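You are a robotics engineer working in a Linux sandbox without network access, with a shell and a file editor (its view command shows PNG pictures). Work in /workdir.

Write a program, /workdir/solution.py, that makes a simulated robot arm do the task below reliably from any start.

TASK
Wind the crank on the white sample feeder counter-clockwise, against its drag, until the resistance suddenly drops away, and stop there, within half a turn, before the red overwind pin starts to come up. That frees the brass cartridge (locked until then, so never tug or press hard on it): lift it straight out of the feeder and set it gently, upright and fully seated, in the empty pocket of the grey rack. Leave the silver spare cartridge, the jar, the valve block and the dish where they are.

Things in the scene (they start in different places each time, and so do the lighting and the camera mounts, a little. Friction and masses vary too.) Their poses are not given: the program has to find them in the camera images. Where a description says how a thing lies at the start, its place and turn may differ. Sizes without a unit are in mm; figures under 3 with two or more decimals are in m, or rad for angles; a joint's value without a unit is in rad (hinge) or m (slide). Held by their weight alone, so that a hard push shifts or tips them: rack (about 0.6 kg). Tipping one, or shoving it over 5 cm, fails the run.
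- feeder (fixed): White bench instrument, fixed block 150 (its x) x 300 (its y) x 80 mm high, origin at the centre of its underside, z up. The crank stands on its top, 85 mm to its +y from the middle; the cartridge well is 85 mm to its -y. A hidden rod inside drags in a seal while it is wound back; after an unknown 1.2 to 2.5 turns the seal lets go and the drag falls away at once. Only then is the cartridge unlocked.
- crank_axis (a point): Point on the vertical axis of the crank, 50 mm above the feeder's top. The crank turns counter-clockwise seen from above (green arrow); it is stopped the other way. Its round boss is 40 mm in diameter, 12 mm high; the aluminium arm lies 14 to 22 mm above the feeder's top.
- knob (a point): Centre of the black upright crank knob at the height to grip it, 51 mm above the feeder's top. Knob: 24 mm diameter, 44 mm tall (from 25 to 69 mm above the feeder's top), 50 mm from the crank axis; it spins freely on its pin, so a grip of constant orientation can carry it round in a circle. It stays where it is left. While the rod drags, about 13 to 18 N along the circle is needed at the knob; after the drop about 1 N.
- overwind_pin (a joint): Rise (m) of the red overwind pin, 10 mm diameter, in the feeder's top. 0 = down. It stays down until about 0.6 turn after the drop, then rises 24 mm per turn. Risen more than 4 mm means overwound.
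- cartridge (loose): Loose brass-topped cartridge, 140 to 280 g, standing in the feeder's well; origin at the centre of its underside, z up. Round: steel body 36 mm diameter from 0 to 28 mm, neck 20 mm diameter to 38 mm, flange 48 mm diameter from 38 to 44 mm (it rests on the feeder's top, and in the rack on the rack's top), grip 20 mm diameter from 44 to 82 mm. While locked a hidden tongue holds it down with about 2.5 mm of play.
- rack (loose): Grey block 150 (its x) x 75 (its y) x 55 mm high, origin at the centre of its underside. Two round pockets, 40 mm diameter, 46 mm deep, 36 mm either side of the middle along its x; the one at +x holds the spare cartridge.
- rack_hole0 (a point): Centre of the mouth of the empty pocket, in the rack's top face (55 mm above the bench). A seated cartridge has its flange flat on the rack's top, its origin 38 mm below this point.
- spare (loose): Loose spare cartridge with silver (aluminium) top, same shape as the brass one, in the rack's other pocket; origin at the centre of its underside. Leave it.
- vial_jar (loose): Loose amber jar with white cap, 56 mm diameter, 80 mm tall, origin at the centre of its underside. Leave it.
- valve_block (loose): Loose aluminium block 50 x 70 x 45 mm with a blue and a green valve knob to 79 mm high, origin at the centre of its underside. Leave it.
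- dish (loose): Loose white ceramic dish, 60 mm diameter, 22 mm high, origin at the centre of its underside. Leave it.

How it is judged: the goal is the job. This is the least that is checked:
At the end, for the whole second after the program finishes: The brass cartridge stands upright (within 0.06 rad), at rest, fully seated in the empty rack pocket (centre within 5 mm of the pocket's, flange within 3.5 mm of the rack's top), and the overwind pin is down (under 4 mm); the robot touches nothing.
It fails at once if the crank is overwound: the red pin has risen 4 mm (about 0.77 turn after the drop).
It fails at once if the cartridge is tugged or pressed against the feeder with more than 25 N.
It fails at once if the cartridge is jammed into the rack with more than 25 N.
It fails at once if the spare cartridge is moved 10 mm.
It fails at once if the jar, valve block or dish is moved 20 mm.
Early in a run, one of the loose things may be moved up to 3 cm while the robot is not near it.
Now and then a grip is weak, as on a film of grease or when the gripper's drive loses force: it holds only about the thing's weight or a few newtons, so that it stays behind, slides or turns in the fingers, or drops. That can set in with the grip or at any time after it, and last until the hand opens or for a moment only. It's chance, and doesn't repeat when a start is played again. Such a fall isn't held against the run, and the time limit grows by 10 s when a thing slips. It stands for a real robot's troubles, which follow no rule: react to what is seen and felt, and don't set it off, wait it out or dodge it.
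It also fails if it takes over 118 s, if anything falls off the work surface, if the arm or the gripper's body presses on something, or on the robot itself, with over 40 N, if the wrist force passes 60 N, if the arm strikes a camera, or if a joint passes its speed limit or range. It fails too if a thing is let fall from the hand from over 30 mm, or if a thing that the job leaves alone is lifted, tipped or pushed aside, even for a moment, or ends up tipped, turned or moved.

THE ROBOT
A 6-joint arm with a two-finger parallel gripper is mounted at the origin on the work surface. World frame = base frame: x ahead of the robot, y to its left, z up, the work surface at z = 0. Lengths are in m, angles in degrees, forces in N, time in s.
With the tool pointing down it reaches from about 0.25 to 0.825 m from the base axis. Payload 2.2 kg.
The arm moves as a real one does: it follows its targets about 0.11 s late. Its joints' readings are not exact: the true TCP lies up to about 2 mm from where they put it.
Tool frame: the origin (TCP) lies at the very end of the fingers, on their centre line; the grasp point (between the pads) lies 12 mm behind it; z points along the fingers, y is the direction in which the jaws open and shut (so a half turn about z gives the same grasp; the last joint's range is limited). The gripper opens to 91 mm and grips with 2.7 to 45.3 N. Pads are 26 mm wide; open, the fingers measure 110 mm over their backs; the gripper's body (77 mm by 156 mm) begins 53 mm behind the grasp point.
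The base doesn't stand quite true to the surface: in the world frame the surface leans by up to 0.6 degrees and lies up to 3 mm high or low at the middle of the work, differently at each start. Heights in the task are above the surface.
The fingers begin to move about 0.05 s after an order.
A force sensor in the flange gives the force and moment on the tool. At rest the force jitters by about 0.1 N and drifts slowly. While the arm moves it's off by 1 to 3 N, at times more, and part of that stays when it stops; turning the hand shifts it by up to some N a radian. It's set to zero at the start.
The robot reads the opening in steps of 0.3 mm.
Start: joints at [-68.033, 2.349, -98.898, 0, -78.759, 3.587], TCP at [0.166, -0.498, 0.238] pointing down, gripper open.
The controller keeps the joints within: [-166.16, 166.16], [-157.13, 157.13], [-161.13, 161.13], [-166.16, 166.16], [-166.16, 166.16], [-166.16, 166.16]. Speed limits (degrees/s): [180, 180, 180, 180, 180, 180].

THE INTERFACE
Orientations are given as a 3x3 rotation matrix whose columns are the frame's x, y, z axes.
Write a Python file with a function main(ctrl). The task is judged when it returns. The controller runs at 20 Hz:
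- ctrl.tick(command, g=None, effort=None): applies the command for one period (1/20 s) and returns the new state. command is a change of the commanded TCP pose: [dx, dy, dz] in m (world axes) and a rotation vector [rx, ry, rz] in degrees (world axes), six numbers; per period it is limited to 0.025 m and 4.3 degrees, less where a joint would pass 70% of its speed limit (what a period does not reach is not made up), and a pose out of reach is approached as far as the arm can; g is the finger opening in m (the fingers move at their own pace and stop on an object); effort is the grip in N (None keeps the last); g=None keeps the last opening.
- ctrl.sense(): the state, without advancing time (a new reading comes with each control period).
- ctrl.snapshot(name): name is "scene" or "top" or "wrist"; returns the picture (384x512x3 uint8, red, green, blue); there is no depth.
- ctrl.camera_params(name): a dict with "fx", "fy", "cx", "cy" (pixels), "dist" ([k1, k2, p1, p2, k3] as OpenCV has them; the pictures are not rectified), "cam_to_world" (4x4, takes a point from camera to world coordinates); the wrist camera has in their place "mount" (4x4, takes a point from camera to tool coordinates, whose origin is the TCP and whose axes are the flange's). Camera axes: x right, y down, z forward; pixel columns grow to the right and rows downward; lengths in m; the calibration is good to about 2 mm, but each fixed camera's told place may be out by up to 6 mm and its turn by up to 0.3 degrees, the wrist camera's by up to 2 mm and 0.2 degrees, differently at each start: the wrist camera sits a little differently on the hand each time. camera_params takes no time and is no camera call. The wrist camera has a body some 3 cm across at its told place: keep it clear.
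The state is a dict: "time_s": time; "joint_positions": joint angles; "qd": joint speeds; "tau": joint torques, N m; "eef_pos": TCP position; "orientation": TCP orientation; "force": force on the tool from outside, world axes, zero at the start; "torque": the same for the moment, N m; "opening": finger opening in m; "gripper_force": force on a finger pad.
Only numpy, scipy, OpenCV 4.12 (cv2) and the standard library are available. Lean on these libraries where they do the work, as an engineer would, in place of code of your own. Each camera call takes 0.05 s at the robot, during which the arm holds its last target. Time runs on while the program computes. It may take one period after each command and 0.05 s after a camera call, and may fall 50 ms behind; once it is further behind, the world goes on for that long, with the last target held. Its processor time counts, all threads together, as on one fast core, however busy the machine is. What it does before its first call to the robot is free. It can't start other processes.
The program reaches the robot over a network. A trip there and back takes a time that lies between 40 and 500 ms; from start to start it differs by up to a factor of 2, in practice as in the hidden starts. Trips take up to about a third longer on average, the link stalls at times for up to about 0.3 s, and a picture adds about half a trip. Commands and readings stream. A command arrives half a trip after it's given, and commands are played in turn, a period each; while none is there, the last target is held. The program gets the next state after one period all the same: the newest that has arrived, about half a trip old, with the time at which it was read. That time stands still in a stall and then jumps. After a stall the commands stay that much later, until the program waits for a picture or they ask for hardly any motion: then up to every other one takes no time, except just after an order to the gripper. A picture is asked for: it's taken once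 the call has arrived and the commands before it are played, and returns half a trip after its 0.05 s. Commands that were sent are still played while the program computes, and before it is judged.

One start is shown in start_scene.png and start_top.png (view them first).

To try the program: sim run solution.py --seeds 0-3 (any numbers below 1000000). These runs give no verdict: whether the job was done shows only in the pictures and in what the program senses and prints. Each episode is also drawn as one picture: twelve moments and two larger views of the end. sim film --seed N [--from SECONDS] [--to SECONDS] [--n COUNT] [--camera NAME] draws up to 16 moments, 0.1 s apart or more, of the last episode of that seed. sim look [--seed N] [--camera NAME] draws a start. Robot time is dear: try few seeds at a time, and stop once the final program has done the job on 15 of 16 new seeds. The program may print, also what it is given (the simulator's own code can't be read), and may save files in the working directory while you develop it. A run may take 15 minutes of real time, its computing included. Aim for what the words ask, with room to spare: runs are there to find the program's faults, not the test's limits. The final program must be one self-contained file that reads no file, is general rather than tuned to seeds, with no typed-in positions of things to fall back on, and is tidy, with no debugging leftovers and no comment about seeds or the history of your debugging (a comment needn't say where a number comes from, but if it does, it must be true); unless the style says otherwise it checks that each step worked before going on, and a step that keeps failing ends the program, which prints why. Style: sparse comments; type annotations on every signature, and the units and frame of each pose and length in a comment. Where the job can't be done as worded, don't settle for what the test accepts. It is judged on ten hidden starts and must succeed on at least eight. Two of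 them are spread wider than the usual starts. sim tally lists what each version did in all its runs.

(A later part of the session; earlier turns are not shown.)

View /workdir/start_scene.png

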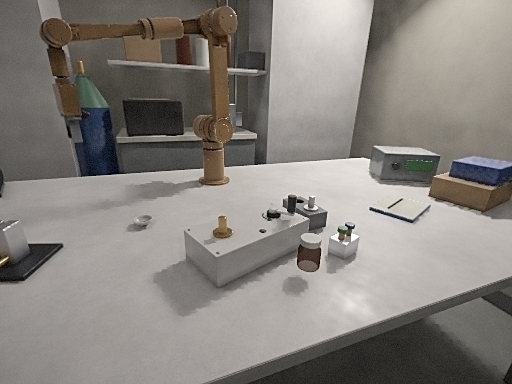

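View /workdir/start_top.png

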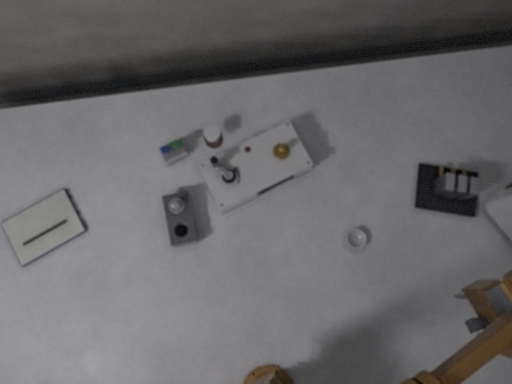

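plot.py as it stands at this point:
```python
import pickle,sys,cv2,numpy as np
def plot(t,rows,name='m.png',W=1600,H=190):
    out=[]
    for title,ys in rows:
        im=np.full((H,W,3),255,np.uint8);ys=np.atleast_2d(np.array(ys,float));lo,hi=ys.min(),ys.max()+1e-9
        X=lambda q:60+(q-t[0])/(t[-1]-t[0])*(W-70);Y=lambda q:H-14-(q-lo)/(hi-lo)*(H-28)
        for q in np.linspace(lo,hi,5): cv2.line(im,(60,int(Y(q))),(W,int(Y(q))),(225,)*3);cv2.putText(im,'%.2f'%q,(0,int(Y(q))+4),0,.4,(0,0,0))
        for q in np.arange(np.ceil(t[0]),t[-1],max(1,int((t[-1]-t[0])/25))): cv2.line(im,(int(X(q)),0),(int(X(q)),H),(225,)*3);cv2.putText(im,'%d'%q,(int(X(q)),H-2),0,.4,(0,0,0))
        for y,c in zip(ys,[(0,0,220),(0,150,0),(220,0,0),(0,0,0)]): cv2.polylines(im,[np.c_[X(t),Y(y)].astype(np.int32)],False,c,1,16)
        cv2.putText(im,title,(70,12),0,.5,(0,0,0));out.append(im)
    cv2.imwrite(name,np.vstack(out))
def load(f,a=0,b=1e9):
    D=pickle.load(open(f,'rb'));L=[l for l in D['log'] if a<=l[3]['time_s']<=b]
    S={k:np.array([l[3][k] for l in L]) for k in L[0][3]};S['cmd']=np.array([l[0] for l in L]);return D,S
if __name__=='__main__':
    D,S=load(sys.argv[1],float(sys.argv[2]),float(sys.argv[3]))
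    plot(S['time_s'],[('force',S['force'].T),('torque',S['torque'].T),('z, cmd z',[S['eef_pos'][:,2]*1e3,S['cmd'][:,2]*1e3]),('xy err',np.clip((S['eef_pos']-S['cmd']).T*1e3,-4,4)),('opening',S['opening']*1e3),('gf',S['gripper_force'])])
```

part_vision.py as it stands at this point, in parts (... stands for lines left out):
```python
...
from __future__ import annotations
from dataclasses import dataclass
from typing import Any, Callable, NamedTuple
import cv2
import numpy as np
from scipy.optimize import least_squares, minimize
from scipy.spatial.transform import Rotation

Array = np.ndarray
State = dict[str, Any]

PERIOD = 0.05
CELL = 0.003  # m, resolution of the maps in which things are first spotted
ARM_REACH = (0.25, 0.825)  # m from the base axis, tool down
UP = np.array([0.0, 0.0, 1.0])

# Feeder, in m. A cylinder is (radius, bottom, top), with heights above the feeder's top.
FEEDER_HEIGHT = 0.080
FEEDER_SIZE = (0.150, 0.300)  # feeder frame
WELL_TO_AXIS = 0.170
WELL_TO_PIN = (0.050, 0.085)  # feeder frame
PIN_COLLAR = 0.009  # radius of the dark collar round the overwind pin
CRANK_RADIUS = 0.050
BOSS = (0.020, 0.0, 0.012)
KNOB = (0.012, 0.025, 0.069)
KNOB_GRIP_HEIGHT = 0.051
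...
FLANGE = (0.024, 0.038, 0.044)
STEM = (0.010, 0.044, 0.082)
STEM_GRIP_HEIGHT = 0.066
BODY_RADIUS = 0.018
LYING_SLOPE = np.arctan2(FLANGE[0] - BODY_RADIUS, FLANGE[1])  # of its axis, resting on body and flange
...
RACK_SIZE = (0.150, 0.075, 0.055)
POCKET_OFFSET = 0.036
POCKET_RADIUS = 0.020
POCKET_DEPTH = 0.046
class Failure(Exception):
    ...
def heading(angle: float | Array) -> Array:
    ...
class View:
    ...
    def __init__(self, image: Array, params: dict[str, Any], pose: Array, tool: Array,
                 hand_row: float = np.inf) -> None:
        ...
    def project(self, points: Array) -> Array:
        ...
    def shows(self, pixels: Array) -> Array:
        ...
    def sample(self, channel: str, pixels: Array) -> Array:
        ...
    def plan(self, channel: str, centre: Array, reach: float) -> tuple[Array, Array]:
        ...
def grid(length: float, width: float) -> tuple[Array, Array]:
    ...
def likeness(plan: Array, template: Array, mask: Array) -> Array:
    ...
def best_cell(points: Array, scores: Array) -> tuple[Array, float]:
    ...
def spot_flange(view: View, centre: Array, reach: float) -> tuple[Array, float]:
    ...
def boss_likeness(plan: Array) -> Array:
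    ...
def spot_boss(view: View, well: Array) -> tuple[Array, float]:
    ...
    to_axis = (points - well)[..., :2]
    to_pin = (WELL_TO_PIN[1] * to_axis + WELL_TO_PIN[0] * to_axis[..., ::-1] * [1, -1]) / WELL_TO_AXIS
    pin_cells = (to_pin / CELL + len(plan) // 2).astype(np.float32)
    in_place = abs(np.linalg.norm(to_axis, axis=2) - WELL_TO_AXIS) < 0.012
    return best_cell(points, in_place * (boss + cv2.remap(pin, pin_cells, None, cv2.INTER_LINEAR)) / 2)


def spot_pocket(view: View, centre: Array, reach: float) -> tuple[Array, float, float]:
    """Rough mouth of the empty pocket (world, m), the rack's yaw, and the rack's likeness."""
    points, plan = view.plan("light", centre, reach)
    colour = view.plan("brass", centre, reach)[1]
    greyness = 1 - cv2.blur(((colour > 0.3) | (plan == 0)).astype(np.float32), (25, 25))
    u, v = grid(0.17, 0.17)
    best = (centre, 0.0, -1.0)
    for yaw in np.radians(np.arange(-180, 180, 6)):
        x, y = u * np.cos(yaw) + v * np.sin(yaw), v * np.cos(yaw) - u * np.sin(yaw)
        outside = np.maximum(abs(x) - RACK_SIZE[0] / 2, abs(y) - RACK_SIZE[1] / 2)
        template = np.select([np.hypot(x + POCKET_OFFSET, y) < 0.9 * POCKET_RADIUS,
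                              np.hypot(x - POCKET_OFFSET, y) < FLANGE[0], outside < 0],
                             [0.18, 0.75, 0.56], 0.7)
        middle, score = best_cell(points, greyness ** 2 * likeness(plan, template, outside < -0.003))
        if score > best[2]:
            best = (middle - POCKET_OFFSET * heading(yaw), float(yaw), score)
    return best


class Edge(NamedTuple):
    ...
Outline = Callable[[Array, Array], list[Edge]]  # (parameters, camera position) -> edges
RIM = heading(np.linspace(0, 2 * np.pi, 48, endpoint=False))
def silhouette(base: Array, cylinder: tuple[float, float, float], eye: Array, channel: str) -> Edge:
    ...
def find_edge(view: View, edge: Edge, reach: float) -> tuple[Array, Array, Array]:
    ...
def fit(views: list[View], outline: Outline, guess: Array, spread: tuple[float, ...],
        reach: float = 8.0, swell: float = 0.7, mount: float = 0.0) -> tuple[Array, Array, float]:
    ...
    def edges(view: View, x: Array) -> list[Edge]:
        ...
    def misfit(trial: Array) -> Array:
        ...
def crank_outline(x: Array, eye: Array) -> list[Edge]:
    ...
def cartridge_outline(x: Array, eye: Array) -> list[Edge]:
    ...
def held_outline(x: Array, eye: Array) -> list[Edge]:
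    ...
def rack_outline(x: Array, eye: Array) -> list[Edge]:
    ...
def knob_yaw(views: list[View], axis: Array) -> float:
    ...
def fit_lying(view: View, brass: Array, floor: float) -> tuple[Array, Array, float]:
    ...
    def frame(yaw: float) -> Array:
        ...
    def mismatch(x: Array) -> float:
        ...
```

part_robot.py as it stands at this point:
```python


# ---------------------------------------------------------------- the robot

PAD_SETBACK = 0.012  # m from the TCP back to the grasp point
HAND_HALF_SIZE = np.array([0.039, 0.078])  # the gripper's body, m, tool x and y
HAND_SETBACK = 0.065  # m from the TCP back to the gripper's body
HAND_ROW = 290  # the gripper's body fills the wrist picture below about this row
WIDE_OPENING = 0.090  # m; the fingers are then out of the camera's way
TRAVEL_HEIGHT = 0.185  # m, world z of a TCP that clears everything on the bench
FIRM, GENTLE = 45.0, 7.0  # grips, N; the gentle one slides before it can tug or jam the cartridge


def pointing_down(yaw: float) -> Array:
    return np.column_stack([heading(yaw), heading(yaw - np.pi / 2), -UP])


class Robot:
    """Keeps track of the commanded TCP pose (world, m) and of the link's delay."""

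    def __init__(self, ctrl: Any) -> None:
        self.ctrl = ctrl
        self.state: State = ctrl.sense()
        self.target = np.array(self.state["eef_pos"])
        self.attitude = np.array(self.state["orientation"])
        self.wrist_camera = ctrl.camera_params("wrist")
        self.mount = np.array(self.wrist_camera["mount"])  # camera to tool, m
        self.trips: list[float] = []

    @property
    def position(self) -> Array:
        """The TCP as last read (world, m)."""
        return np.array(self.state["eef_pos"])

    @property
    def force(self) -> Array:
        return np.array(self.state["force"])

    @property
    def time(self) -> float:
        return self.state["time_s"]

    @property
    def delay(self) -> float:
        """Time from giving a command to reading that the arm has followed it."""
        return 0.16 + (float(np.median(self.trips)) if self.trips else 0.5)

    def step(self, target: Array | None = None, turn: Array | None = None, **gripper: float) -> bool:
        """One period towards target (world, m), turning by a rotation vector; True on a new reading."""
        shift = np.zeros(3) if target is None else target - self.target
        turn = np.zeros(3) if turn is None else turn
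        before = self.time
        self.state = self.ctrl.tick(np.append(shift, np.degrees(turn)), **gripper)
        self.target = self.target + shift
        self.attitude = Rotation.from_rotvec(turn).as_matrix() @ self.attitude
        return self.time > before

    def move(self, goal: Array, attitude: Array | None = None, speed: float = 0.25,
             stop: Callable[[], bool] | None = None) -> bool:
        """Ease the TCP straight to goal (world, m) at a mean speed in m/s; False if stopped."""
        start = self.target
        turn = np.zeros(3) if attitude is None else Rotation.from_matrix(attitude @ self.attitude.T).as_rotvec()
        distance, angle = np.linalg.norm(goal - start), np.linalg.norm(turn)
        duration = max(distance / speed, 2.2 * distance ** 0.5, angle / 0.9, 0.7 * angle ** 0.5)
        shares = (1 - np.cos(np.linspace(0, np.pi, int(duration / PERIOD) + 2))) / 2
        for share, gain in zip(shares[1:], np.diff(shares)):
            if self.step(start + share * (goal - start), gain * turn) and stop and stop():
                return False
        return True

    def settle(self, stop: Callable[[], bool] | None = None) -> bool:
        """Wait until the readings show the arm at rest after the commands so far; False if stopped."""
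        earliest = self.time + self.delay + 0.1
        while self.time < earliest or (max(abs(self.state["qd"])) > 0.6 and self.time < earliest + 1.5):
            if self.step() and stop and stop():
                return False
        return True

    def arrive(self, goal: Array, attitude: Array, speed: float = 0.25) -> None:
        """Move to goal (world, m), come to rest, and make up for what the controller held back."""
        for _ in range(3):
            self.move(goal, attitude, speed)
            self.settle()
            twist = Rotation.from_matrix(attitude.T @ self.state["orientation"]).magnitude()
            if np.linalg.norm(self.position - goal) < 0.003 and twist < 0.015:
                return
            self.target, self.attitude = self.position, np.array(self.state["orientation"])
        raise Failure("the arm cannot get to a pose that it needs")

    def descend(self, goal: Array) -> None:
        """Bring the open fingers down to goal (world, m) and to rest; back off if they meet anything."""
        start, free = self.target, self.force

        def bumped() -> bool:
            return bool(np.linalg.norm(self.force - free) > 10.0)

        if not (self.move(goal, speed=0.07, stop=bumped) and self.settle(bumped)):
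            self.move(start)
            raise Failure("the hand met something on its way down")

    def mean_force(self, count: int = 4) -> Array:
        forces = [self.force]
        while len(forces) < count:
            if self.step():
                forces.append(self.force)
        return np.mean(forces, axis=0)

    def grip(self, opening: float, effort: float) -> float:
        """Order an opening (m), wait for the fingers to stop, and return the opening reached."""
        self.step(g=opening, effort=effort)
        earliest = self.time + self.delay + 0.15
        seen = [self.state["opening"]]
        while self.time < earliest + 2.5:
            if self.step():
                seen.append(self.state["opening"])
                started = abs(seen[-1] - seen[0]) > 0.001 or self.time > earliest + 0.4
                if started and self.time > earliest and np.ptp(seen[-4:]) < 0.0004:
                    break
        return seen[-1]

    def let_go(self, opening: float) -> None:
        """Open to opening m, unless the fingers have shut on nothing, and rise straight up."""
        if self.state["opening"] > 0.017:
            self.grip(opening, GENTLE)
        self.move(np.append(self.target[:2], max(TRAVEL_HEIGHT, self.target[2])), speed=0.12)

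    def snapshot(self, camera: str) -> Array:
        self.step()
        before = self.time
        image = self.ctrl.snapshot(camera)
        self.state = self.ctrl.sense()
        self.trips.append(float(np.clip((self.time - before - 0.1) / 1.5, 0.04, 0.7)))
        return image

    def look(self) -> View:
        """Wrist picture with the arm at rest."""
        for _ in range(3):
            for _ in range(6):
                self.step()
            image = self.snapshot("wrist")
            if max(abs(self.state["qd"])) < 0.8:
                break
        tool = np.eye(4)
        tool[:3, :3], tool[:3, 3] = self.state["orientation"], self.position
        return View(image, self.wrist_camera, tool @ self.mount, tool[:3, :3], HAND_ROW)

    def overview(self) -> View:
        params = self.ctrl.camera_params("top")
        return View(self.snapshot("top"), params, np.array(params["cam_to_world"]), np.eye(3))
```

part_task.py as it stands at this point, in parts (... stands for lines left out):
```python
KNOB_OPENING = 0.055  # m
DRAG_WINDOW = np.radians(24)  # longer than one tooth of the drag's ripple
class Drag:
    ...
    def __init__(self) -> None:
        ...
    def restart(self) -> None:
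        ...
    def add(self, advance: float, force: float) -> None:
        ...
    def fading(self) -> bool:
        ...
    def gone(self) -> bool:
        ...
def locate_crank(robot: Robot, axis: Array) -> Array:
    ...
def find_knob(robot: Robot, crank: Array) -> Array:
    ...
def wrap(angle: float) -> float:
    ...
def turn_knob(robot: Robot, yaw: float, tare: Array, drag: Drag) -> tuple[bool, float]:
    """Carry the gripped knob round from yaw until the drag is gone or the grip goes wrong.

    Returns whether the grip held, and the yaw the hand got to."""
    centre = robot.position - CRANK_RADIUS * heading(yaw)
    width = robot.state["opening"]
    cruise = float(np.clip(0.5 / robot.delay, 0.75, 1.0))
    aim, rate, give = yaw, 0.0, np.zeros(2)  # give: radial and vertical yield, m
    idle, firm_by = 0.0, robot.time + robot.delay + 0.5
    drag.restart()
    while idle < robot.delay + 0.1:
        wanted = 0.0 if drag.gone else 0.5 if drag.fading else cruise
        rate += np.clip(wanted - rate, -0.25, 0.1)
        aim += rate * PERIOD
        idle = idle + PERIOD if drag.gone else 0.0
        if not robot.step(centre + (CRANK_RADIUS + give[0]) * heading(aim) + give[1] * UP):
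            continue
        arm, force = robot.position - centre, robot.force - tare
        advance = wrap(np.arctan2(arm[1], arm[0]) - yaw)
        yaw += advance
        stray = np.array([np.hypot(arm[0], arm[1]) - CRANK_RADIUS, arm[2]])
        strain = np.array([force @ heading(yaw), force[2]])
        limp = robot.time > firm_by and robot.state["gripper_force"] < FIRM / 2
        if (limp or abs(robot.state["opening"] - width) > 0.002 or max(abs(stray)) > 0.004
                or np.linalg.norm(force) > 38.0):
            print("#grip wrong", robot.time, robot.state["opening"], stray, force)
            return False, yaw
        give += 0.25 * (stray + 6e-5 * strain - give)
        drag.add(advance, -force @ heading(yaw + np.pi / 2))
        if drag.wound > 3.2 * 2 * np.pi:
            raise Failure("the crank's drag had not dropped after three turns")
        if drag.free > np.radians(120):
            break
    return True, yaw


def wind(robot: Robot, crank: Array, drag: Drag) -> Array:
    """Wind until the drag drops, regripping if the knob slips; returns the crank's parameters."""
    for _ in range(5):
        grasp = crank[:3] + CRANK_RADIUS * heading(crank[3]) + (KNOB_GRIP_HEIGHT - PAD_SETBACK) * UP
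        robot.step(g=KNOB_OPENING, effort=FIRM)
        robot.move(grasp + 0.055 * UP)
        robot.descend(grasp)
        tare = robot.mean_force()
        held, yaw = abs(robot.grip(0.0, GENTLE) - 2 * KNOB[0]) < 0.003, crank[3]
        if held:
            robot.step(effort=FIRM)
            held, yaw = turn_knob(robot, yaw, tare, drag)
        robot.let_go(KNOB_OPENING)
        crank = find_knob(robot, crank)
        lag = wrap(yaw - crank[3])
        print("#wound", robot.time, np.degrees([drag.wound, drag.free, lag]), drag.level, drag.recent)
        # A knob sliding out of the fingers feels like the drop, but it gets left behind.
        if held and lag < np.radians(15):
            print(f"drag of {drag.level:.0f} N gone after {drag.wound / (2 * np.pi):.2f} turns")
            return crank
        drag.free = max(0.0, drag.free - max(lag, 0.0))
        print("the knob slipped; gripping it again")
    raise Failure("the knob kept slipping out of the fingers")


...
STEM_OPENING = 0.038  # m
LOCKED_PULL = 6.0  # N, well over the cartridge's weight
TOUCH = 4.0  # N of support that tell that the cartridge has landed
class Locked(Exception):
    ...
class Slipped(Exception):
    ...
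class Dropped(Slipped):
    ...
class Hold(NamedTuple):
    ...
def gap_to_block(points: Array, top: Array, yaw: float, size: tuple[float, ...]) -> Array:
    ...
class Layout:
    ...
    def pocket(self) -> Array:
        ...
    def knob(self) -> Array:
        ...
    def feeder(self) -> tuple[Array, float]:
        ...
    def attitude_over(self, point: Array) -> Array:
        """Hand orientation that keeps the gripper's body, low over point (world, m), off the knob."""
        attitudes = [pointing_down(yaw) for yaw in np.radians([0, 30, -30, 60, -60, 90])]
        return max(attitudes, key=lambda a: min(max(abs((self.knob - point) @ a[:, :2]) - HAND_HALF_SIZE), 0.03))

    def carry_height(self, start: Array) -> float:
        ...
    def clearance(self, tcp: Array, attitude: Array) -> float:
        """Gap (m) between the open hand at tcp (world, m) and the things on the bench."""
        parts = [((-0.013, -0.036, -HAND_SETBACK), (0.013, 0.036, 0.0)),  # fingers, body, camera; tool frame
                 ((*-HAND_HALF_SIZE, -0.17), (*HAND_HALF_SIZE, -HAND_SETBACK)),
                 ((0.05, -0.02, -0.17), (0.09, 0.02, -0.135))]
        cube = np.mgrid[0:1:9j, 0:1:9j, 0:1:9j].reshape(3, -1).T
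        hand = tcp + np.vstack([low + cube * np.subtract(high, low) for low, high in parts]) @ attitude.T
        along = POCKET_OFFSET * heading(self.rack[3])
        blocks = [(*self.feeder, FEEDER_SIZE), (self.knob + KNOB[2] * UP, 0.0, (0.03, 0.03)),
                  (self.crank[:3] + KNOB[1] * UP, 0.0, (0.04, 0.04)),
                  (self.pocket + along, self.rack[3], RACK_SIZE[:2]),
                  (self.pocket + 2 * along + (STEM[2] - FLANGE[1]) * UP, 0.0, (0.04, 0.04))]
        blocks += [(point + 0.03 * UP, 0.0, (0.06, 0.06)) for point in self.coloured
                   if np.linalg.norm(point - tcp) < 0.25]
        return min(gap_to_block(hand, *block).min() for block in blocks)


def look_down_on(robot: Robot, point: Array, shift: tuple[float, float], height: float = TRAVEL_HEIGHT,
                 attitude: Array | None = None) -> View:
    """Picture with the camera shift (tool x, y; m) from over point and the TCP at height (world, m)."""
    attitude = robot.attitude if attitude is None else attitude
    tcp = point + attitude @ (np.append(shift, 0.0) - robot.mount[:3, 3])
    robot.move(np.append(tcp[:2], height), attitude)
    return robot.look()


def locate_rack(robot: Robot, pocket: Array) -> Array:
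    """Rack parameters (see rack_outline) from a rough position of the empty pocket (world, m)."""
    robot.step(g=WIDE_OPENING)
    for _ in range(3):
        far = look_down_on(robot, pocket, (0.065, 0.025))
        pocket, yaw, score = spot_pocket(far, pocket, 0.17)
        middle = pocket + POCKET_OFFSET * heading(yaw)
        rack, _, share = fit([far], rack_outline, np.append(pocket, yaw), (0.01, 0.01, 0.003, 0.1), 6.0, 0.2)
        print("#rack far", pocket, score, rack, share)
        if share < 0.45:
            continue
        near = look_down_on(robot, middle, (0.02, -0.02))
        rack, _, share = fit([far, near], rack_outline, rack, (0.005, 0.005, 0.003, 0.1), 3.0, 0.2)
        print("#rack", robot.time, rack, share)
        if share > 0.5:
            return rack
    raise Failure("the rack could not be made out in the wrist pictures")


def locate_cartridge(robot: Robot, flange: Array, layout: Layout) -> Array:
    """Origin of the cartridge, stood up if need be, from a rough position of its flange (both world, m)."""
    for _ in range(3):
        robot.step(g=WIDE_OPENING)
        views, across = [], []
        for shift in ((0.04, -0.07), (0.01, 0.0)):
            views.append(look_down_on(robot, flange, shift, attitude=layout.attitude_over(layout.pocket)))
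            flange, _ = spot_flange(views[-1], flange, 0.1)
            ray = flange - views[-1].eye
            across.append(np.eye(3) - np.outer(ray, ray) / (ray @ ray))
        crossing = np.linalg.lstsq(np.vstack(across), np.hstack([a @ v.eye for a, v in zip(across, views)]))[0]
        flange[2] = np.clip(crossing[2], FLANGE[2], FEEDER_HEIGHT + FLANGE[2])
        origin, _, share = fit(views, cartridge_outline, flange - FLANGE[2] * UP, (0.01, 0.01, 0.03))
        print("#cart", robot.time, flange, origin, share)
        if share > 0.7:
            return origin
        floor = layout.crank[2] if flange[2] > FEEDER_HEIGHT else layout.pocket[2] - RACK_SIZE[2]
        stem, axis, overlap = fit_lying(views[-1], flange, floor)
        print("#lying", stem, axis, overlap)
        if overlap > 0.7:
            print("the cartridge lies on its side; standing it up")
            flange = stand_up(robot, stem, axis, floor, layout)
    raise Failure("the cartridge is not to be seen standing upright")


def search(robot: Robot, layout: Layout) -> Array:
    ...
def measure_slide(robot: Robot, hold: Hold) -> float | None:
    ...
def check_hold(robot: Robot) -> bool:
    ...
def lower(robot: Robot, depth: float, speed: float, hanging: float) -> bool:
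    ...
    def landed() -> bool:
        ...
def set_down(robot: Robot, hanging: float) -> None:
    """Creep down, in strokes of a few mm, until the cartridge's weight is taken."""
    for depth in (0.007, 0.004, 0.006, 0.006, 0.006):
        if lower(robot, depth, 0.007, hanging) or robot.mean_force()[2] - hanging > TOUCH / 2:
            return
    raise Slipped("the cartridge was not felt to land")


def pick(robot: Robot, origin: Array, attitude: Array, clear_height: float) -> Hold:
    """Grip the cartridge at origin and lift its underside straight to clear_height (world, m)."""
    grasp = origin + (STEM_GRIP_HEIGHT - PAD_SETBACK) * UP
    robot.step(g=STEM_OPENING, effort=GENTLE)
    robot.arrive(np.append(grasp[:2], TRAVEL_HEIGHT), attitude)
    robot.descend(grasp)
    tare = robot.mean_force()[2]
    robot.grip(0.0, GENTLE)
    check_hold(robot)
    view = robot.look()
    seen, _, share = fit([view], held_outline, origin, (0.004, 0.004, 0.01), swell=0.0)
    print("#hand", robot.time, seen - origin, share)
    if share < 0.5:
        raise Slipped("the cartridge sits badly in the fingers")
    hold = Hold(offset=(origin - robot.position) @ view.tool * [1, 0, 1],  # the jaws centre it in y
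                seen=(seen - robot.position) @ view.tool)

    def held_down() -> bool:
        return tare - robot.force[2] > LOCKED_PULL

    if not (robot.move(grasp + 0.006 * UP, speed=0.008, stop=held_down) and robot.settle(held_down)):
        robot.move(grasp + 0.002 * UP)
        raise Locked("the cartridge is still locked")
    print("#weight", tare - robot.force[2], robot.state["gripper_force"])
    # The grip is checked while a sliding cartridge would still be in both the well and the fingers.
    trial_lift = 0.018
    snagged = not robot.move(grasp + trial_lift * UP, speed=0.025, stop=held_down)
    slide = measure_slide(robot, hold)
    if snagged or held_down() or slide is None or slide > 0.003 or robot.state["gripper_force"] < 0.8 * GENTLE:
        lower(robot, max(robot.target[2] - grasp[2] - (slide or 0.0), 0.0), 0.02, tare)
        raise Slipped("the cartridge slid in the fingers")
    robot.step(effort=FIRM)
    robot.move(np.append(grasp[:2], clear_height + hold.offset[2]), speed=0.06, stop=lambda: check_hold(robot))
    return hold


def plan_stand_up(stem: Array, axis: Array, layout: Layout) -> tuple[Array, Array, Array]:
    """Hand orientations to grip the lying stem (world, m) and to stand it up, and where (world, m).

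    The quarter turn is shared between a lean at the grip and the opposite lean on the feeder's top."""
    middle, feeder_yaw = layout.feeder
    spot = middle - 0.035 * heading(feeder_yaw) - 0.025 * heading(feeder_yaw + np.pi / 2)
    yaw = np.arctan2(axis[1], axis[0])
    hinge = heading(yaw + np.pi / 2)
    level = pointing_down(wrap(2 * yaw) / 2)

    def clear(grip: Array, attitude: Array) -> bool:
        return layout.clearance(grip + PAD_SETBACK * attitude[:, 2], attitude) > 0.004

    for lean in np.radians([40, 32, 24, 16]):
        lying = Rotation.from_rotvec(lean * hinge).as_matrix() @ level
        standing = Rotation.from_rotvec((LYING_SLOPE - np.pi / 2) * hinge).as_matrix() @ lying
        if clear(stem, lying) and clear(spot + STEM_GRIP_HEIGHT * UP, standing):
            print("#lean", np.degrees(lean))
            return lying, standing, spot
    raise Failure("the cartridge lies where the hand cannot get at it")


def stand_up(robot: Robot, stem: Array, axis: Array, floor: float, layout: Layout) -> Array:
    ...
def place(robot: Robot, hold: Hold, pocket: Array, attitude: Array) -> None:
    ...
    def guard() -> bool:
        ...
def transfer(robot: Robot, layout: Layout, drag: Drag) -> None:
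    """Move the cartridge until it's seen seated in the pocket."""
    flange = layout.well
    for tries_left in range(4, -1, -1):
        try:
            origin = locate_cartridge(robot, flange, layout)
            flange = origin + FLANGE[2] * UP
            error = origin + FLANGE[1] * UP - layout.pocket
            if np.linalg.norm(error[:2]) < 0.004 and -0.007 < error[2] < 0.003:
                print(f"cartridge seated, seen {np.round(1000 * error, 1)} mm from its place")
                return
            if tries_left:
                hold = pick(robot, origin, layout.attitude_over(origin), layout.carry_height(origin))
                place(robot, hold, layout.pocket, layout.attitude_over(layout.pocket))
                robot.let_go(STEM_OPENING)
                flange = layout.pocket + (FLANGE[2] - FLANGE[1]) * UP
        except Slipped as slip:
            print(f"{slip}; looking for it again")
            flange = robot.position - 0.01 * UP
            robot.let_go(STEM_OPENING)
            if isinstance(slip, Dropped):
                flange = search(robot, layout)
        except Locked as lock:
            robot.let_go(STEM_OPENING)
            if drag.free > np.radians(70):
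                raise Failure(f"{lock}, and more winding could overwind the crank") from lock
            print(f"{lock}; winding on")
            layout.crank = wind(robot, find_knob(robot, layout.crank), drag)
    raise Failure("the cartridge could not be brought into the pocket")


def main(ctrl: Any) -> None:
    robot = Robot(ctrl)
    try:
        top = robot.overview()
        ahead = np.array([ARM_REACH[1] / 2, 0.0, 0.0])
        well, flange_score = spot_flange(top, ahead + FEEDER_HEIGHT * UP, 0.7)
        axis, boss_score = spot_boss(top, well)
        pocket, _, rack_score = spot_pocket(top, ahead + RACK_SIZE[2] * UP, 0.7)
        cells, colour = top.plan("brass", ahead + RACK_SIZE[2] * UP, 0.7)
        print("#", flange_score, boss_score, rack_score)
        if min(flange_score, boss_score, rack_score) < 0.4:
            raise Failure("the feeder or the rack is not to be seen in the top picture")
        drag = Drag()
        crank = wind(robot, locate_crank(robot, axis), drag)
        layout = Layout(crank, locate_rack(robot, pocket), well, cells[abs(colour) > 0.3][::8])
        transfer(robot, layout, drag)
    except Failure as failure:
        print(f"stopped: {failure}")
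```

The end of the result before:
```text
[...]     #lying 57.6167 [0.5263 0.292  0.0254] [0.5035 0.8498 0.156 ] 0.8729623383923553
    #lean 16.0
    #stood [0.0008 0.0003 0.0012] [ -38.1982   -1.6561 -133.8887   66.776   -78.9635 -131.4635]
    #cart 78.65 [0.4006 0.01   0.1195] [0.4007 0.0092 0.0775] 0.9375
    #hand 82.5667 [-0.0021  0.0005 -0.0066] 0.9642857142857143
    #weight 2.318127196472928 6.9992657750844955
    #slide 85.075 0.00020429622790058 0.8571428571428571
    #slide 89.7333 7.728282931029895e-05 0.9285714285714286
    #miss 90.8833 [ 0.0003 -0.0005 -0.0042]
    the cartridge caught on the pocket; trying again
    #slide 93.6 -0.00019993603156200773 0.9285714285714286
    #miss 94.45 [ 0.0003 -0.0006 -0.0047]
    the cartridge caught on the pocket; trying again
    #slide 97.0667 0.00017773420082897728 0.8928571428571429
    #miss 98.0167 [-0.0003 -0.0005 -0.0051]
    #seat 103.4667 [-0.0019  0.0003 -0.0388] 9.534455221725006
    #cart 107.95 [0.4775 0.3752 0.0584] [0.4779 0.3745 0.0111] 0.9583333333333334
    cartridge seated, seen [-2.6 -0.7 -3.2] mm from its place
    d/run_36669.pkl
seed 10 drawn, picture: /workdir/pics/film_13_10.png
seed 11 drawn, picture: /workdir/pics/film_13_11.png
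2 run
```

```bash
cd /workdir; python3 - <<'E'
import pickle,cv2,numpy as np
A=pickle.load(open('d/run_53185.pkl','rb'))['pics'];B=pickle.load(open('d/run_36669.pkl','rb'))['pics']
ims=[]
for n,im,s in A[-3:]+[p for p in B if p[2]['time_s']>54][:8]+B[-1:]:
    im=im[...,::-1].copy();cv2.putText(im,'%.1f'%s['time_s'],(5,375),0,.6,(0,255,255));ims.append(im)
cv2.imwrite('s.png',np.vstack([np.hstack(ims[i:i+3]) for i in range(0,12,3)]))
E
python3 plot.py d/run_36669.pkl 46 106; sim film --seed 11 --from 56 --to 77 --n 12
```

View /workdir/s.png

View /workdir/m.png

```text
picture: /workdir/pics/part_1_11.png
```

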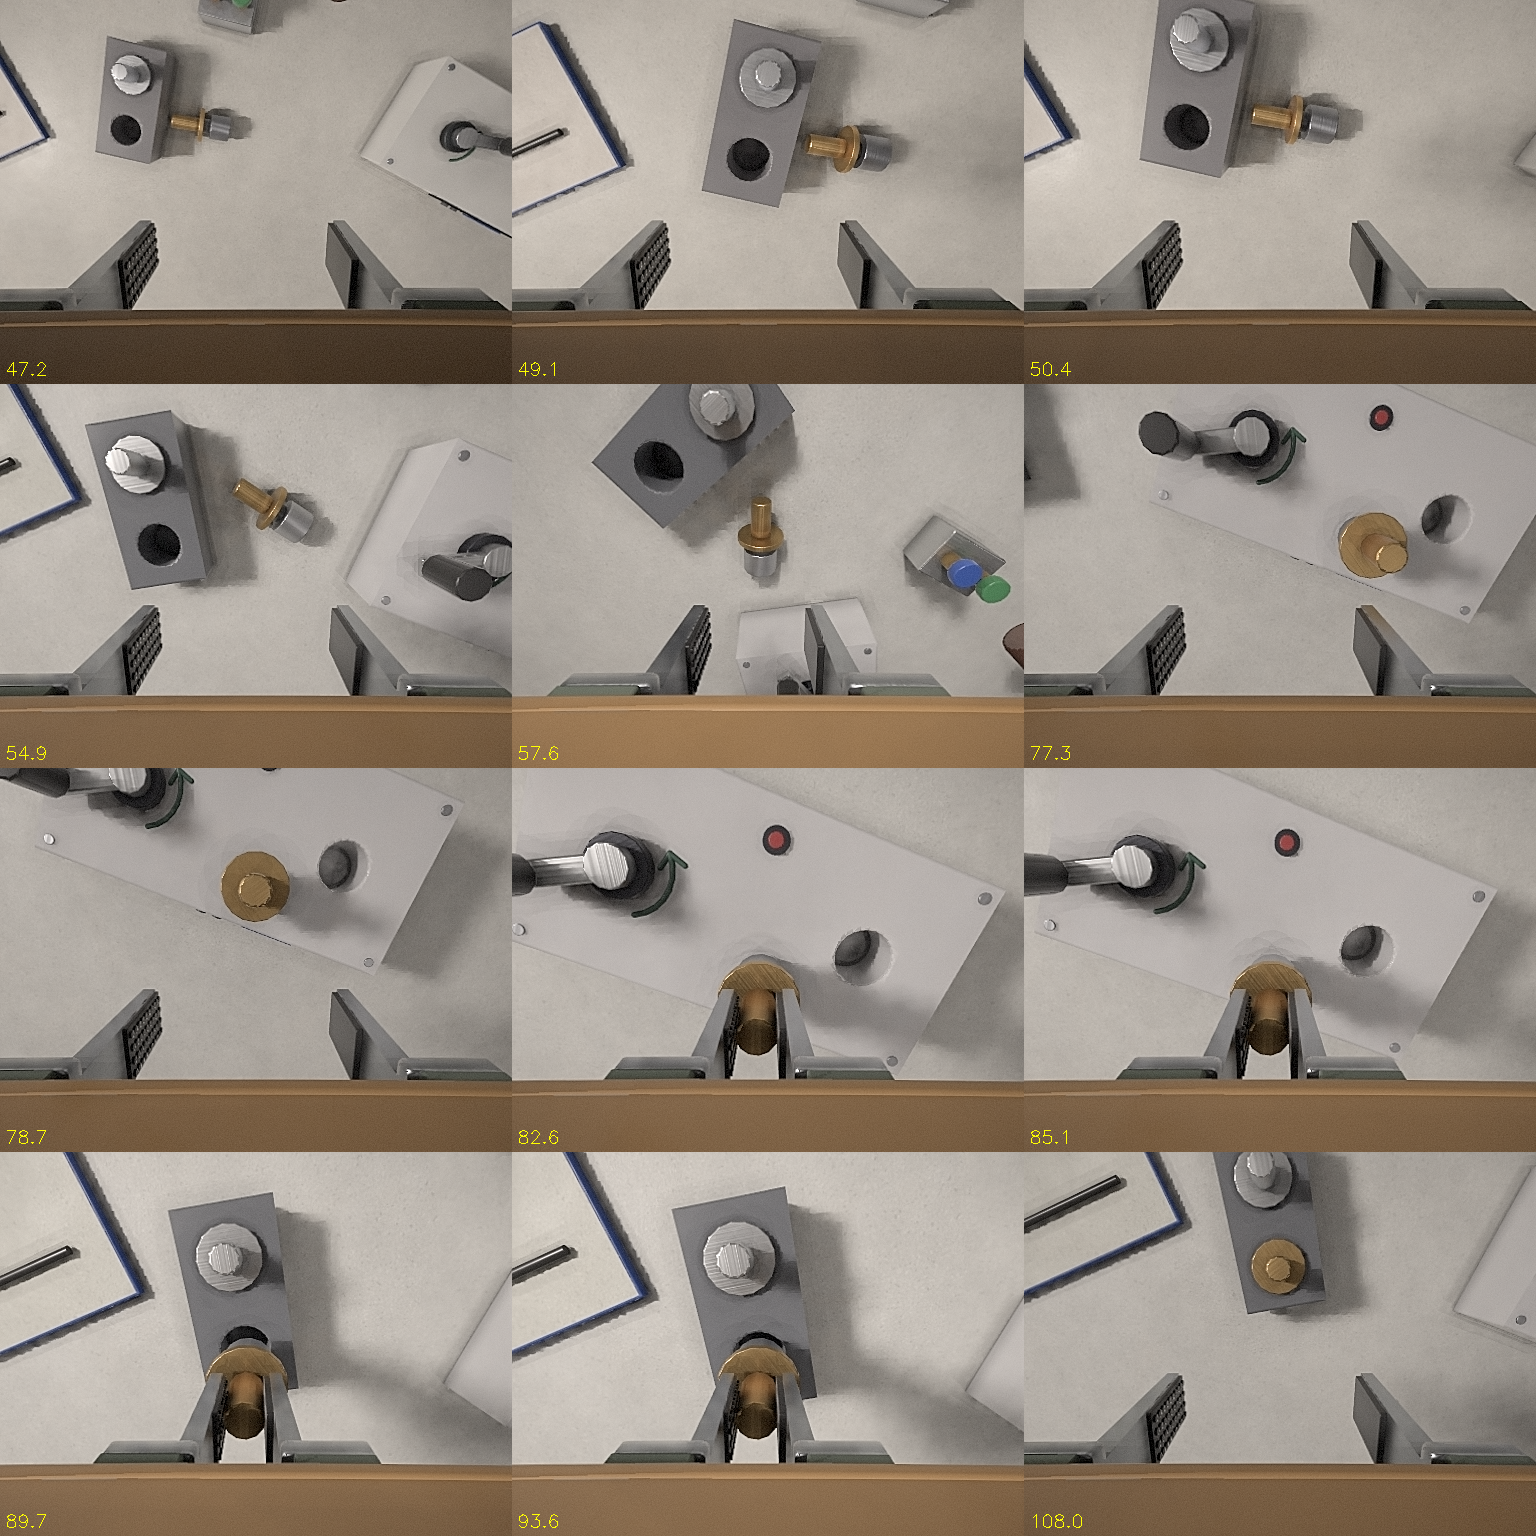

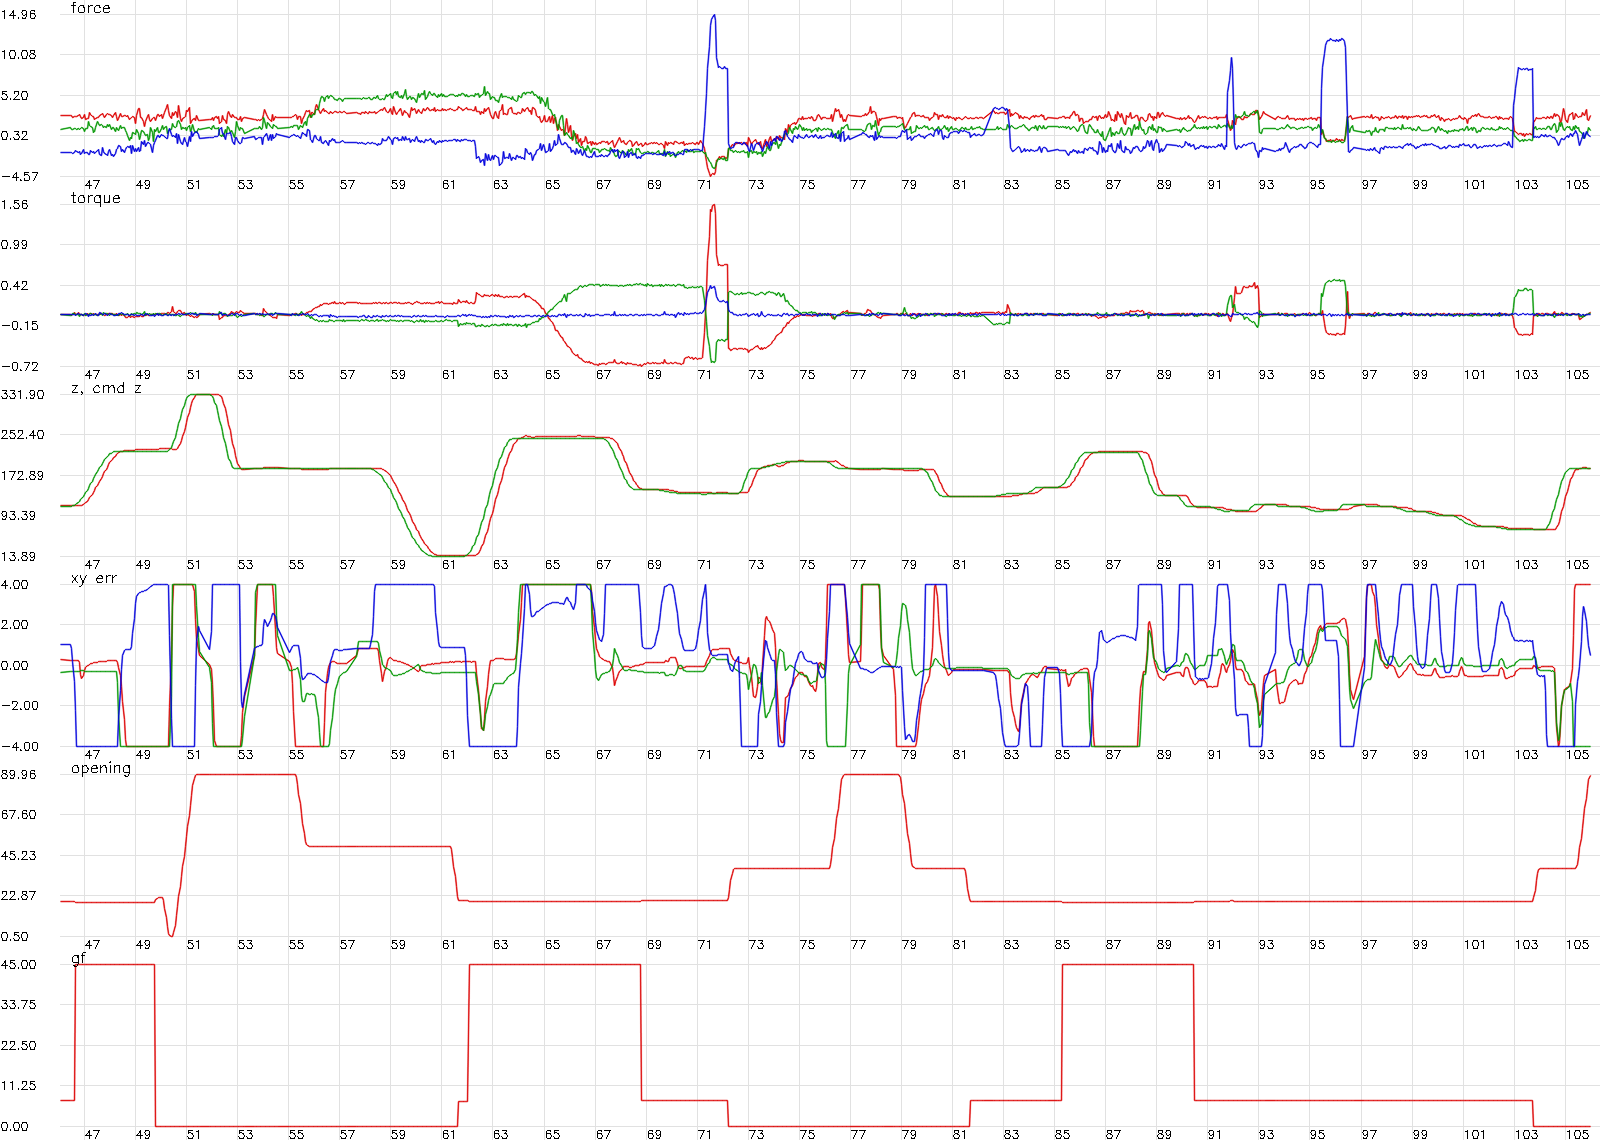

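```bash
cd /workdir; python3 - <<'E'
def rep(s,a,b):
    assert s.count(a)==1,(s.count(a),a); return s.replace(a,b)
s=open('part_vision.py').read()
s=rep(s,'''def spot_pocket(view: View, centre: Array, reach: float) -> tuple[Array, float, float]:
    """Rough mouth of the empty pocket (world, m), the rack's yaw, and the rack's likeness."""''','''def spot_pocket(view: View, centre: Array, reach: float,
                rejected: Array | None = None) -> tuple[Array, float, float]:
    """Rough mouth of the empty pocket, the rack's yaw and its likeness.

    Looks within reach m of centre, but not at rejected; all three points are world, m."""''')
s=rep(s,"    u, v = grid(0.17","    if rejected is not None:\n        greyness *= np.linalg.norm(points - rejected, axis=2) > 0.12\n    u, v = grid(0.17")
open('part_vision.py','w').write(s)

s=open('part_robot.py').read()
s=rep(s,'''goal: Array) -> None:
        """Bring the open fingers down to goal (world, m) and to rest; back off if they meet anything."""''','''goal: Array) -> bool:
        """Bring the open fingers down to rest at goal (world, m); False, and back up, on a bump."""''')
s=rep(s,'''        if not (self.move(goal, speed=0.07, stop=bumped) and self.settle(bumped)):
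            self.move(start)
            raise Failure("the hand met something on its way down")
''','''        if self.move(goal, speed=0.07, stop=bumped) and self.settle(bumped):
            return True
        self.move(start)
        return False
''')
open('part_robot.py','w').write(s)

s=open('part_task.py').read()
s=rep(s,'''        robot.descend(grasp)
        tare = robot.mean_force()
        held, yaw = abs(robot.grip(0.0, GENTLE) - 2 * KNOB[0]) < 0.003, crank[3]
''','''        down = robot.descend(grasp)
        tare, yaw = robot.mean_force(), crank[3]
        held = down and abs(robot.grip(0.0, GENTLE) - 2 * KNOB[0]) < 0.003
''')
s=rep(s,'''    robot.descend(grasp)
    tare =''','''    if not robot.descend(grasp):
        raise Slipped("the hand met something on its way to the cartridge")
    tare =''')
s=rep(s,'''    robot.descend(grasp)
    robot.grip(0.0''','''    if not robot.descend(grasp):
        raise Failure("the hand met something on its way to the lying cartridge")
    robot.grip(0.0''')
s=rep(s,"        if drag.free > np.radians(120):","        if drag.free > free_limit:")
s=rep(s,"    drag.restart()\n    while","    free_limit = min(drag.free + np.radians(75), np.radians(120))\n    drag.restart()\n    while")
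a=s.index("def locate_rack");b=s.index("def locate_cartridge")
s=s[:a]+'''def locate_rack(robot: Robot, top: View) -> Array:
    """Rack parameters (see rack_outline), spotted in the top view and measured from the wrist."""
    robot.step(g=WIDE_OPENING)
    candidate = None
    for _ in range(2):
        pocket = candidate = spot_pocket(top, AHEAD + RACK_SIZE[2] * UP, SURVEY_REACH, candidate)[0]
        for _ in range(2):
            first = look_down_on(robot, pocket, (0.065, 0.025))
            pocket, yaw, score = spot_pocket(first, pocket, 0.17)
            rack, _, share = fit([first], rack_outline, np.append(pocket, yaw),
                                 (0.01, 0.01, 0.003, 0.1), reach=6.0, swell=0.2)
            print("#rack far", candidate, pocket, score, rack, share)
            if score < 0.45 or share < 0.45:
                continue
            second = look_down_on(robot, pocket + POCKET_OFFSET * heading(yaw), (0.02, -0.02))
            rack, _, share = fit([first, second], rack_outline, rack,
                                 (0.005, 0.005, 0.003, 0.1), reach=3.0, swell=0.2)
            print("#rack", robot.time, rack, share)
            if share > 0.5:
                return rack
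    raise Failure("the rack could not be made out in the pictures")


def recheck_rack(robot: Robot, rack: Array) -> Array:
    """Rack parameters (see rack_outline) after a falling cartridge may have knocked it."""
    view = look_down_on(robot, rack[:3] + POCKET_OFFSET * heading(rack[3]), (0.02, 0.0))
    seen, _, share = fit([view], rack_outline, rack, (0.01, 0.01, 0.0, 0.1), reach=10.0, swell=0.2)
    print("#recheck", seen - rack, share)
    return seen if share > 0.45 else rack


'''+s[b:]
s=rep(s,"    flange = layout.well\n","    flange, fell = layout.well, False\n")
s=rep(s,'''            if tries_left:
                hold =''','''            if fell:
                layout.rack, fell = recheck_rack(robot, layout.rack), False
            if tries_left:
                hold =''')
s=rep(s,"                flange = search(robot, layout)","                flange, fell = search(robot, layout), True")
s=rep(s,"[40, 32, 24, 16]","[40, 32, 24, 16, 8, 0]")
s=rep(s,'''        parts = [((-0.013, -0.036, -HAND_SETBACK), (0.013, 0.036, 0.0)),  # fingers, body, camera; tool frame
                 ((*-HAND_HALF_SIZE, -0.17), (*HAND_HALF_SIZE, -HAND_SETBACK)),
                 ((0.05, -0.02, -0.17), (0.09, 0.02, -0.135))]
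''','').replace("in parts])","in HAND_PARTS])")
s=rep(s,'''        hand = tcp + np.vstack([low + cube * np.subtract(high, low) for low, high in HAND_PARTS]) @ attitude.T
''','''        local = np.vstack([low + cube * np.subtract(high, low) for low, high in HAND_PARTS])
        hand = tcp + local @ attitude.T
''')
s=rep(s,'''(STEM[2] - FLANGE[1]) * UP, 0.0, (0.04, 0.04))]''','''(FLANGE[2] - FLANGE[1]) * UP, self.rack[3], (0.05, 0.05)),
                  (self.pocket + 2 * along + (STEM[2] - FLANGE[1]) * UP, self.rack[3], (0.024, 0.024))]''')
s=rep(s,"lower(robot, depth, 0.007, hanging)","lower(robot, depth, 0.005, hanging)")
s=s[:s.index("def main")]+'''def main(ctrl: Any) -> None:
    robot = Robot(ctrl)
    try:
        top = robot.overview()
        well, flange_score = spot_flange(top, AHEAD + FEEDER_HEIGHT * UP, SURVEY_REACH)
        axis, boss_score = spot_boss(top, well)
        if min(flange_score, boss_score) < 0.35:
            raise Failure("the feeder is not to be seen in the top picture")
        drag = Drag()
        crank = wind(robot, locate_crank(robot, axis), drag)
        cells, colour = top.plan("brass", AHEAD + RACK_SIZE[2] * UP, SURVEY_REACH)
        layout = Layout(crank, locate_rack(robot, top), well, cells[abs(colour) > 0.3][::8])
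        transfer(robot, layout, drag)
    except Failure as failure:
        print(f"stopped: {failure}")
'''
s=rep(s,'''        return max(attitudes, key=lambda a: min(max(abs((self.knob - point) @ a[:, :2]) - HAND_HALF_SIZE), 0.03))''','''        gaps = [max(abs((self.knob - point) @ a[:, :2]) - HAND_HALF_SIZE) for a in attitudes]
        return attitudes[np.minimum(gaps, 0.03).argmax()]''')
s=rep(s,'''            print(f"drag of {drag.level:.0f} N gone after {drag.wound / (2 * np.pi):.2f} turns")''','''            print(f"wound {drag.wound / (2 * np.pi):.2f} turns against {drag.level:.1f} N; "
                  f"the crank rests {np.degrees(drag.free - lag):.0f} degrees past the drop")''')
open('part_task.py','w').write(s)
s=open('part_robot.py').read()
s=rep(s,"HAND_SETBACK = 0.065  # m from the TCP back to the gripper's body\n",'''HAND_PARTS = [  # opposite corners (tool frame, m) of the fingers, the body, the camera and the wrist
    ((-0.013, -0.036, -0.065), (0.013, 0.036, 0.0)),
    ((*-HAND_HALF_SIZE, -0.17), (*HAND_HALF_SIZE, -0.065)),
    ((0.05, -0.02, -0.17), (0.09, 0.02, -0.135)),
    ((-0.05, -0.05, -0.33), (0.05, 0.05, -0.17)),
]
''')
open('part_robot.py','w').write(s)
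s=open('part_vision.py').read()
s=rep(s,"UP = np.array([0.0, 0.0, 1.0])\n","""UP = np.array([0.0, 0.0, 1.0])
AHEAD = np.array([ARM_REACH[1] / 2, 0.0, 0.0])  # middle of the arm's reach to the front (world, m)
SURVEY_REACH = 0.7  # m round AHEAD that are searched in the top picture
""")
open('part_vision.py','w').write(s)
E
cat > f_shift.py <<'E'

_sp=spot_pocket
def spot_pocket(v,c,r,rej=None):
    q=_sp(v,c,r,rej)
    return (q[0]+.03*heading(q[0][0]*1e4),)+q[1:] if r>.5 else q
E
(cat part_vision.py part_robot.py part_task.py; echo DROP_AT=0.19; cat f_drop.py f_shift.py part_log.py) > devf.py; sim run devf.py --seeds 10
(cat part_vision.py part_robot.py part_task.py; echo DROP_AT=0.36; cat f_drop.py f_shift.py part_log.py) > devf.py; sim run devf.py --seeds 12-13
```

```text
seed 10: ran (51.59 s, 2.08 s of it while the program computed)
  peaks (forces smoothed over 0.04 s; joint_speed as a share of its limit): {'wrist_N': 18.86, 'joint_speed': 0.45}
  printed:
    #crank [ 0.5282 -0.0937  0.0783  1.5416] [0.001  0.0006 0.    ] 0.9206349206349206 0.36829999999999974
    #knob [ 0.5282 -0.0941  0.0785  4.5564] 0.9838709677419355
    #wound 24.15 [512.3437  38.422  -20.3879] 9.570936437245713 -2.5922495427870147
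    wound 1.42 turns against 9.6 N; the crank rests 59 degrees past the drop
    #rack far [0.5298 0.3629 0.055 ] [0.5365 0.3344 0.055 ] 0.7683705687522888 [ 0.535   0.3339  0.0579 -0.2162] 0.7924528301886793
    #rack 29.5083 [ 0.5349  0.3339  0.0578 -0.2169] 0.8113207547169812
    #cart 33.975 [ 0.4485 -0.243   0.0888] [ 0.4499 -0.2441  0.0427] 0.9791666666666666
    #hand 38.4833 [-0.0025 -0.     -0.0059] 1.0
    #weight 3.3915091515471296 6.992280408740044
    #slide 41.1917 -0.0003288903295225118 0.9642857142857143
    the cartridge is not in the fingers; looking for it again
    #search [0.5125 0.2699 0.055 ] 0.7121712565422058
    #cart 50.075 [0.5065 0.2729 0.044 ] [0.5074 0.274  0.0024] 0.3333333333333333
    #lying [0.5054 0.2822 0.0309] [-0.0122  0.9877  0.156 ] 0.868370607028754
    the cartridge lies on its side; standing it up
    stopped: the cartridge lies where the hand cannot get at it
    d/run_53185.pkl
seed 10 drawn, picture: /workdir/pics/film_14_10.png
1 run
seed 12: ran (91.82 s, 2.2 s of it while the program computed)
  peaks (forces smoothed over 0.04 s; joint_speed as a share of its limit): {'wrist_N': 20.64, 'joint_speed': 0.62}
  printed:
    #crank [0.4585 0.0721 0.0802 2.9108] [-0.0007 -0.0006  0.    ] 0.9567567567567568 0.2821999999999998
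    #knob [ 0.4582  0.0716  0.0802 -0.0053] 0.963855421686747
    #wound 25.1 [548.1411  35.2788  -4.7773] 9.571623868962785 1.80974805608542
    wound 1.52 turns against 9.6 N; the crank rests 40 degrees past the drop
    #rack far [0.5918 0.3528 0.055 ] [0.568  0.3296 0.055 ] 0.7559464573860168 [ 0.5644  0.3304  0.0574 -0.148 ] 0.7941176470588235
    #rack 29.85 [ 0.5641  0.3301  0.0569 -0.1481] 0.8309178743961353
    #cart 33.575 [ 0.4185 -0.093   0.0917] [ 0.4173 -0.0925  0.045 ] 0.9479166666666666
    #hand 37.7667 [-0.002  -0.0005 -0.0059] 0.9285714285714286
    #weight 2.8312059985662925 6.999507397413254
    #slide 40.2083 -0.00027413528680021726 0.8214285714285714
    the cartridge is not in the fingers; looking for it again
    #search [0.3444 0.0507 0.055 ] 0.6464981436729431
    #cart 47.975 [0.3714 0.0567 0.1066] [0.3708 0.0585 0.0699] 0.25
    #lying [0.3613 0.0583 0.1083] [-0.932   0.3272  0.156 ] 0.8166932907348243
    the cartridge lies on its side; standing it up
    #lean 40.0
    #lying 50.1333 [0.3612 0.0587 0.1083] [-0.926   0.3437  0.156 ] 0.6386481802426344
    #lean 40.0
    #stood [ 0.0002 -0.0004  0.0014] [  -5.8221   19.4179  -98.9543    9.6685 -101.5045   13.0006]
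    #cart 66.5583 [ 0.3955 -0.0249  0.124 ] [ 0.3963 -0.0248  0.0826] 0.90625
    #recheck [0.0002 0.0002 0.     0.0011] 0.8411214953271028
    #hand 73.4083 [-0.002  -0.0002 -0.0058] 0.9642857142857143
    #weight 3.1047405323641186 6.998673006892204
    #slide 75.7417 -5.2657068076722435e-05 0.9285714285714286
    #slide 79.275 0.00021350630455410635 0.8928571428571429
    #miss 80.375 [-0.      0.0006 -0.0057]
    #seat 86.125 [ 0.0005  0.0004 -0.0379] 7.674219843316267
    #cart 90.3583 [0.5642 0.3304 0.0629] [0.5645 0.3306 0.018 ] 0.9583333333333334
    cartridge seated, seen [ 0.3  0.2 -1. ] mm from its place
    d/run_50182.pkl
seed 13: ran (53.51 s, 2.12 s of it while the program computed)
  peaks (forces smoothed over 0.04 s; joint_speed as a share of its limit): {'wrist_N': 22.43, 'joint_speed': 0.45}
  printed:
    #crank [ 0.5254 -0.0611  0.0809  4.9617] [-0.0012 -0.002   0.    ] 0.9738219895287958 0.35443333333333354
    #knob [ 0.5259 -0.0618  0.0807  1.592 ] 0.9682539682539683
    #wound 30.4333 [874.7074  33.1677 -12.224 ] 9.260738242679242 -1.4375232186574405
    wound 2.43 turns against 9.3 N; the crank rests 45 degrees past the drop
    #rack far [0.4811 0.2524 0.055 ] [0.4998 0.2569 0.055 ] 0.7248731851577759 [0.4994 0.2554 0.0578 0.1849] 0.7289719626168224
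    #rack 35.525 [0.4994 0.2555 0.0578 0.1856] 0.7511737089201878
    #cart 39.65 [ 0.5265 -0.231   0.08  ] [ 0.5266 -0.2311  0.042 ] 0.9479166666666666
    #hand 44.1083 [-0.0022 -0.0001 -0.0046] 1.0
    #weight 2.7700090111619877 6.9931986182928085
    #slide 46.85 -0.0002537017991479651 1.0
    the cartridge is not in the fingers; looking for it again
    #search [ 0.5822 -0.1484  0.055 ] 0.14852361381053925
    stopped: the dropped cartridge is nowhere to be seen
    d/run_66321.pkl
seed 12 drawn, picture: /workdir/pics/film_16_12.png
seed 13 drawn, picture: /workdir/pics/film_16_13.png
2 run
```

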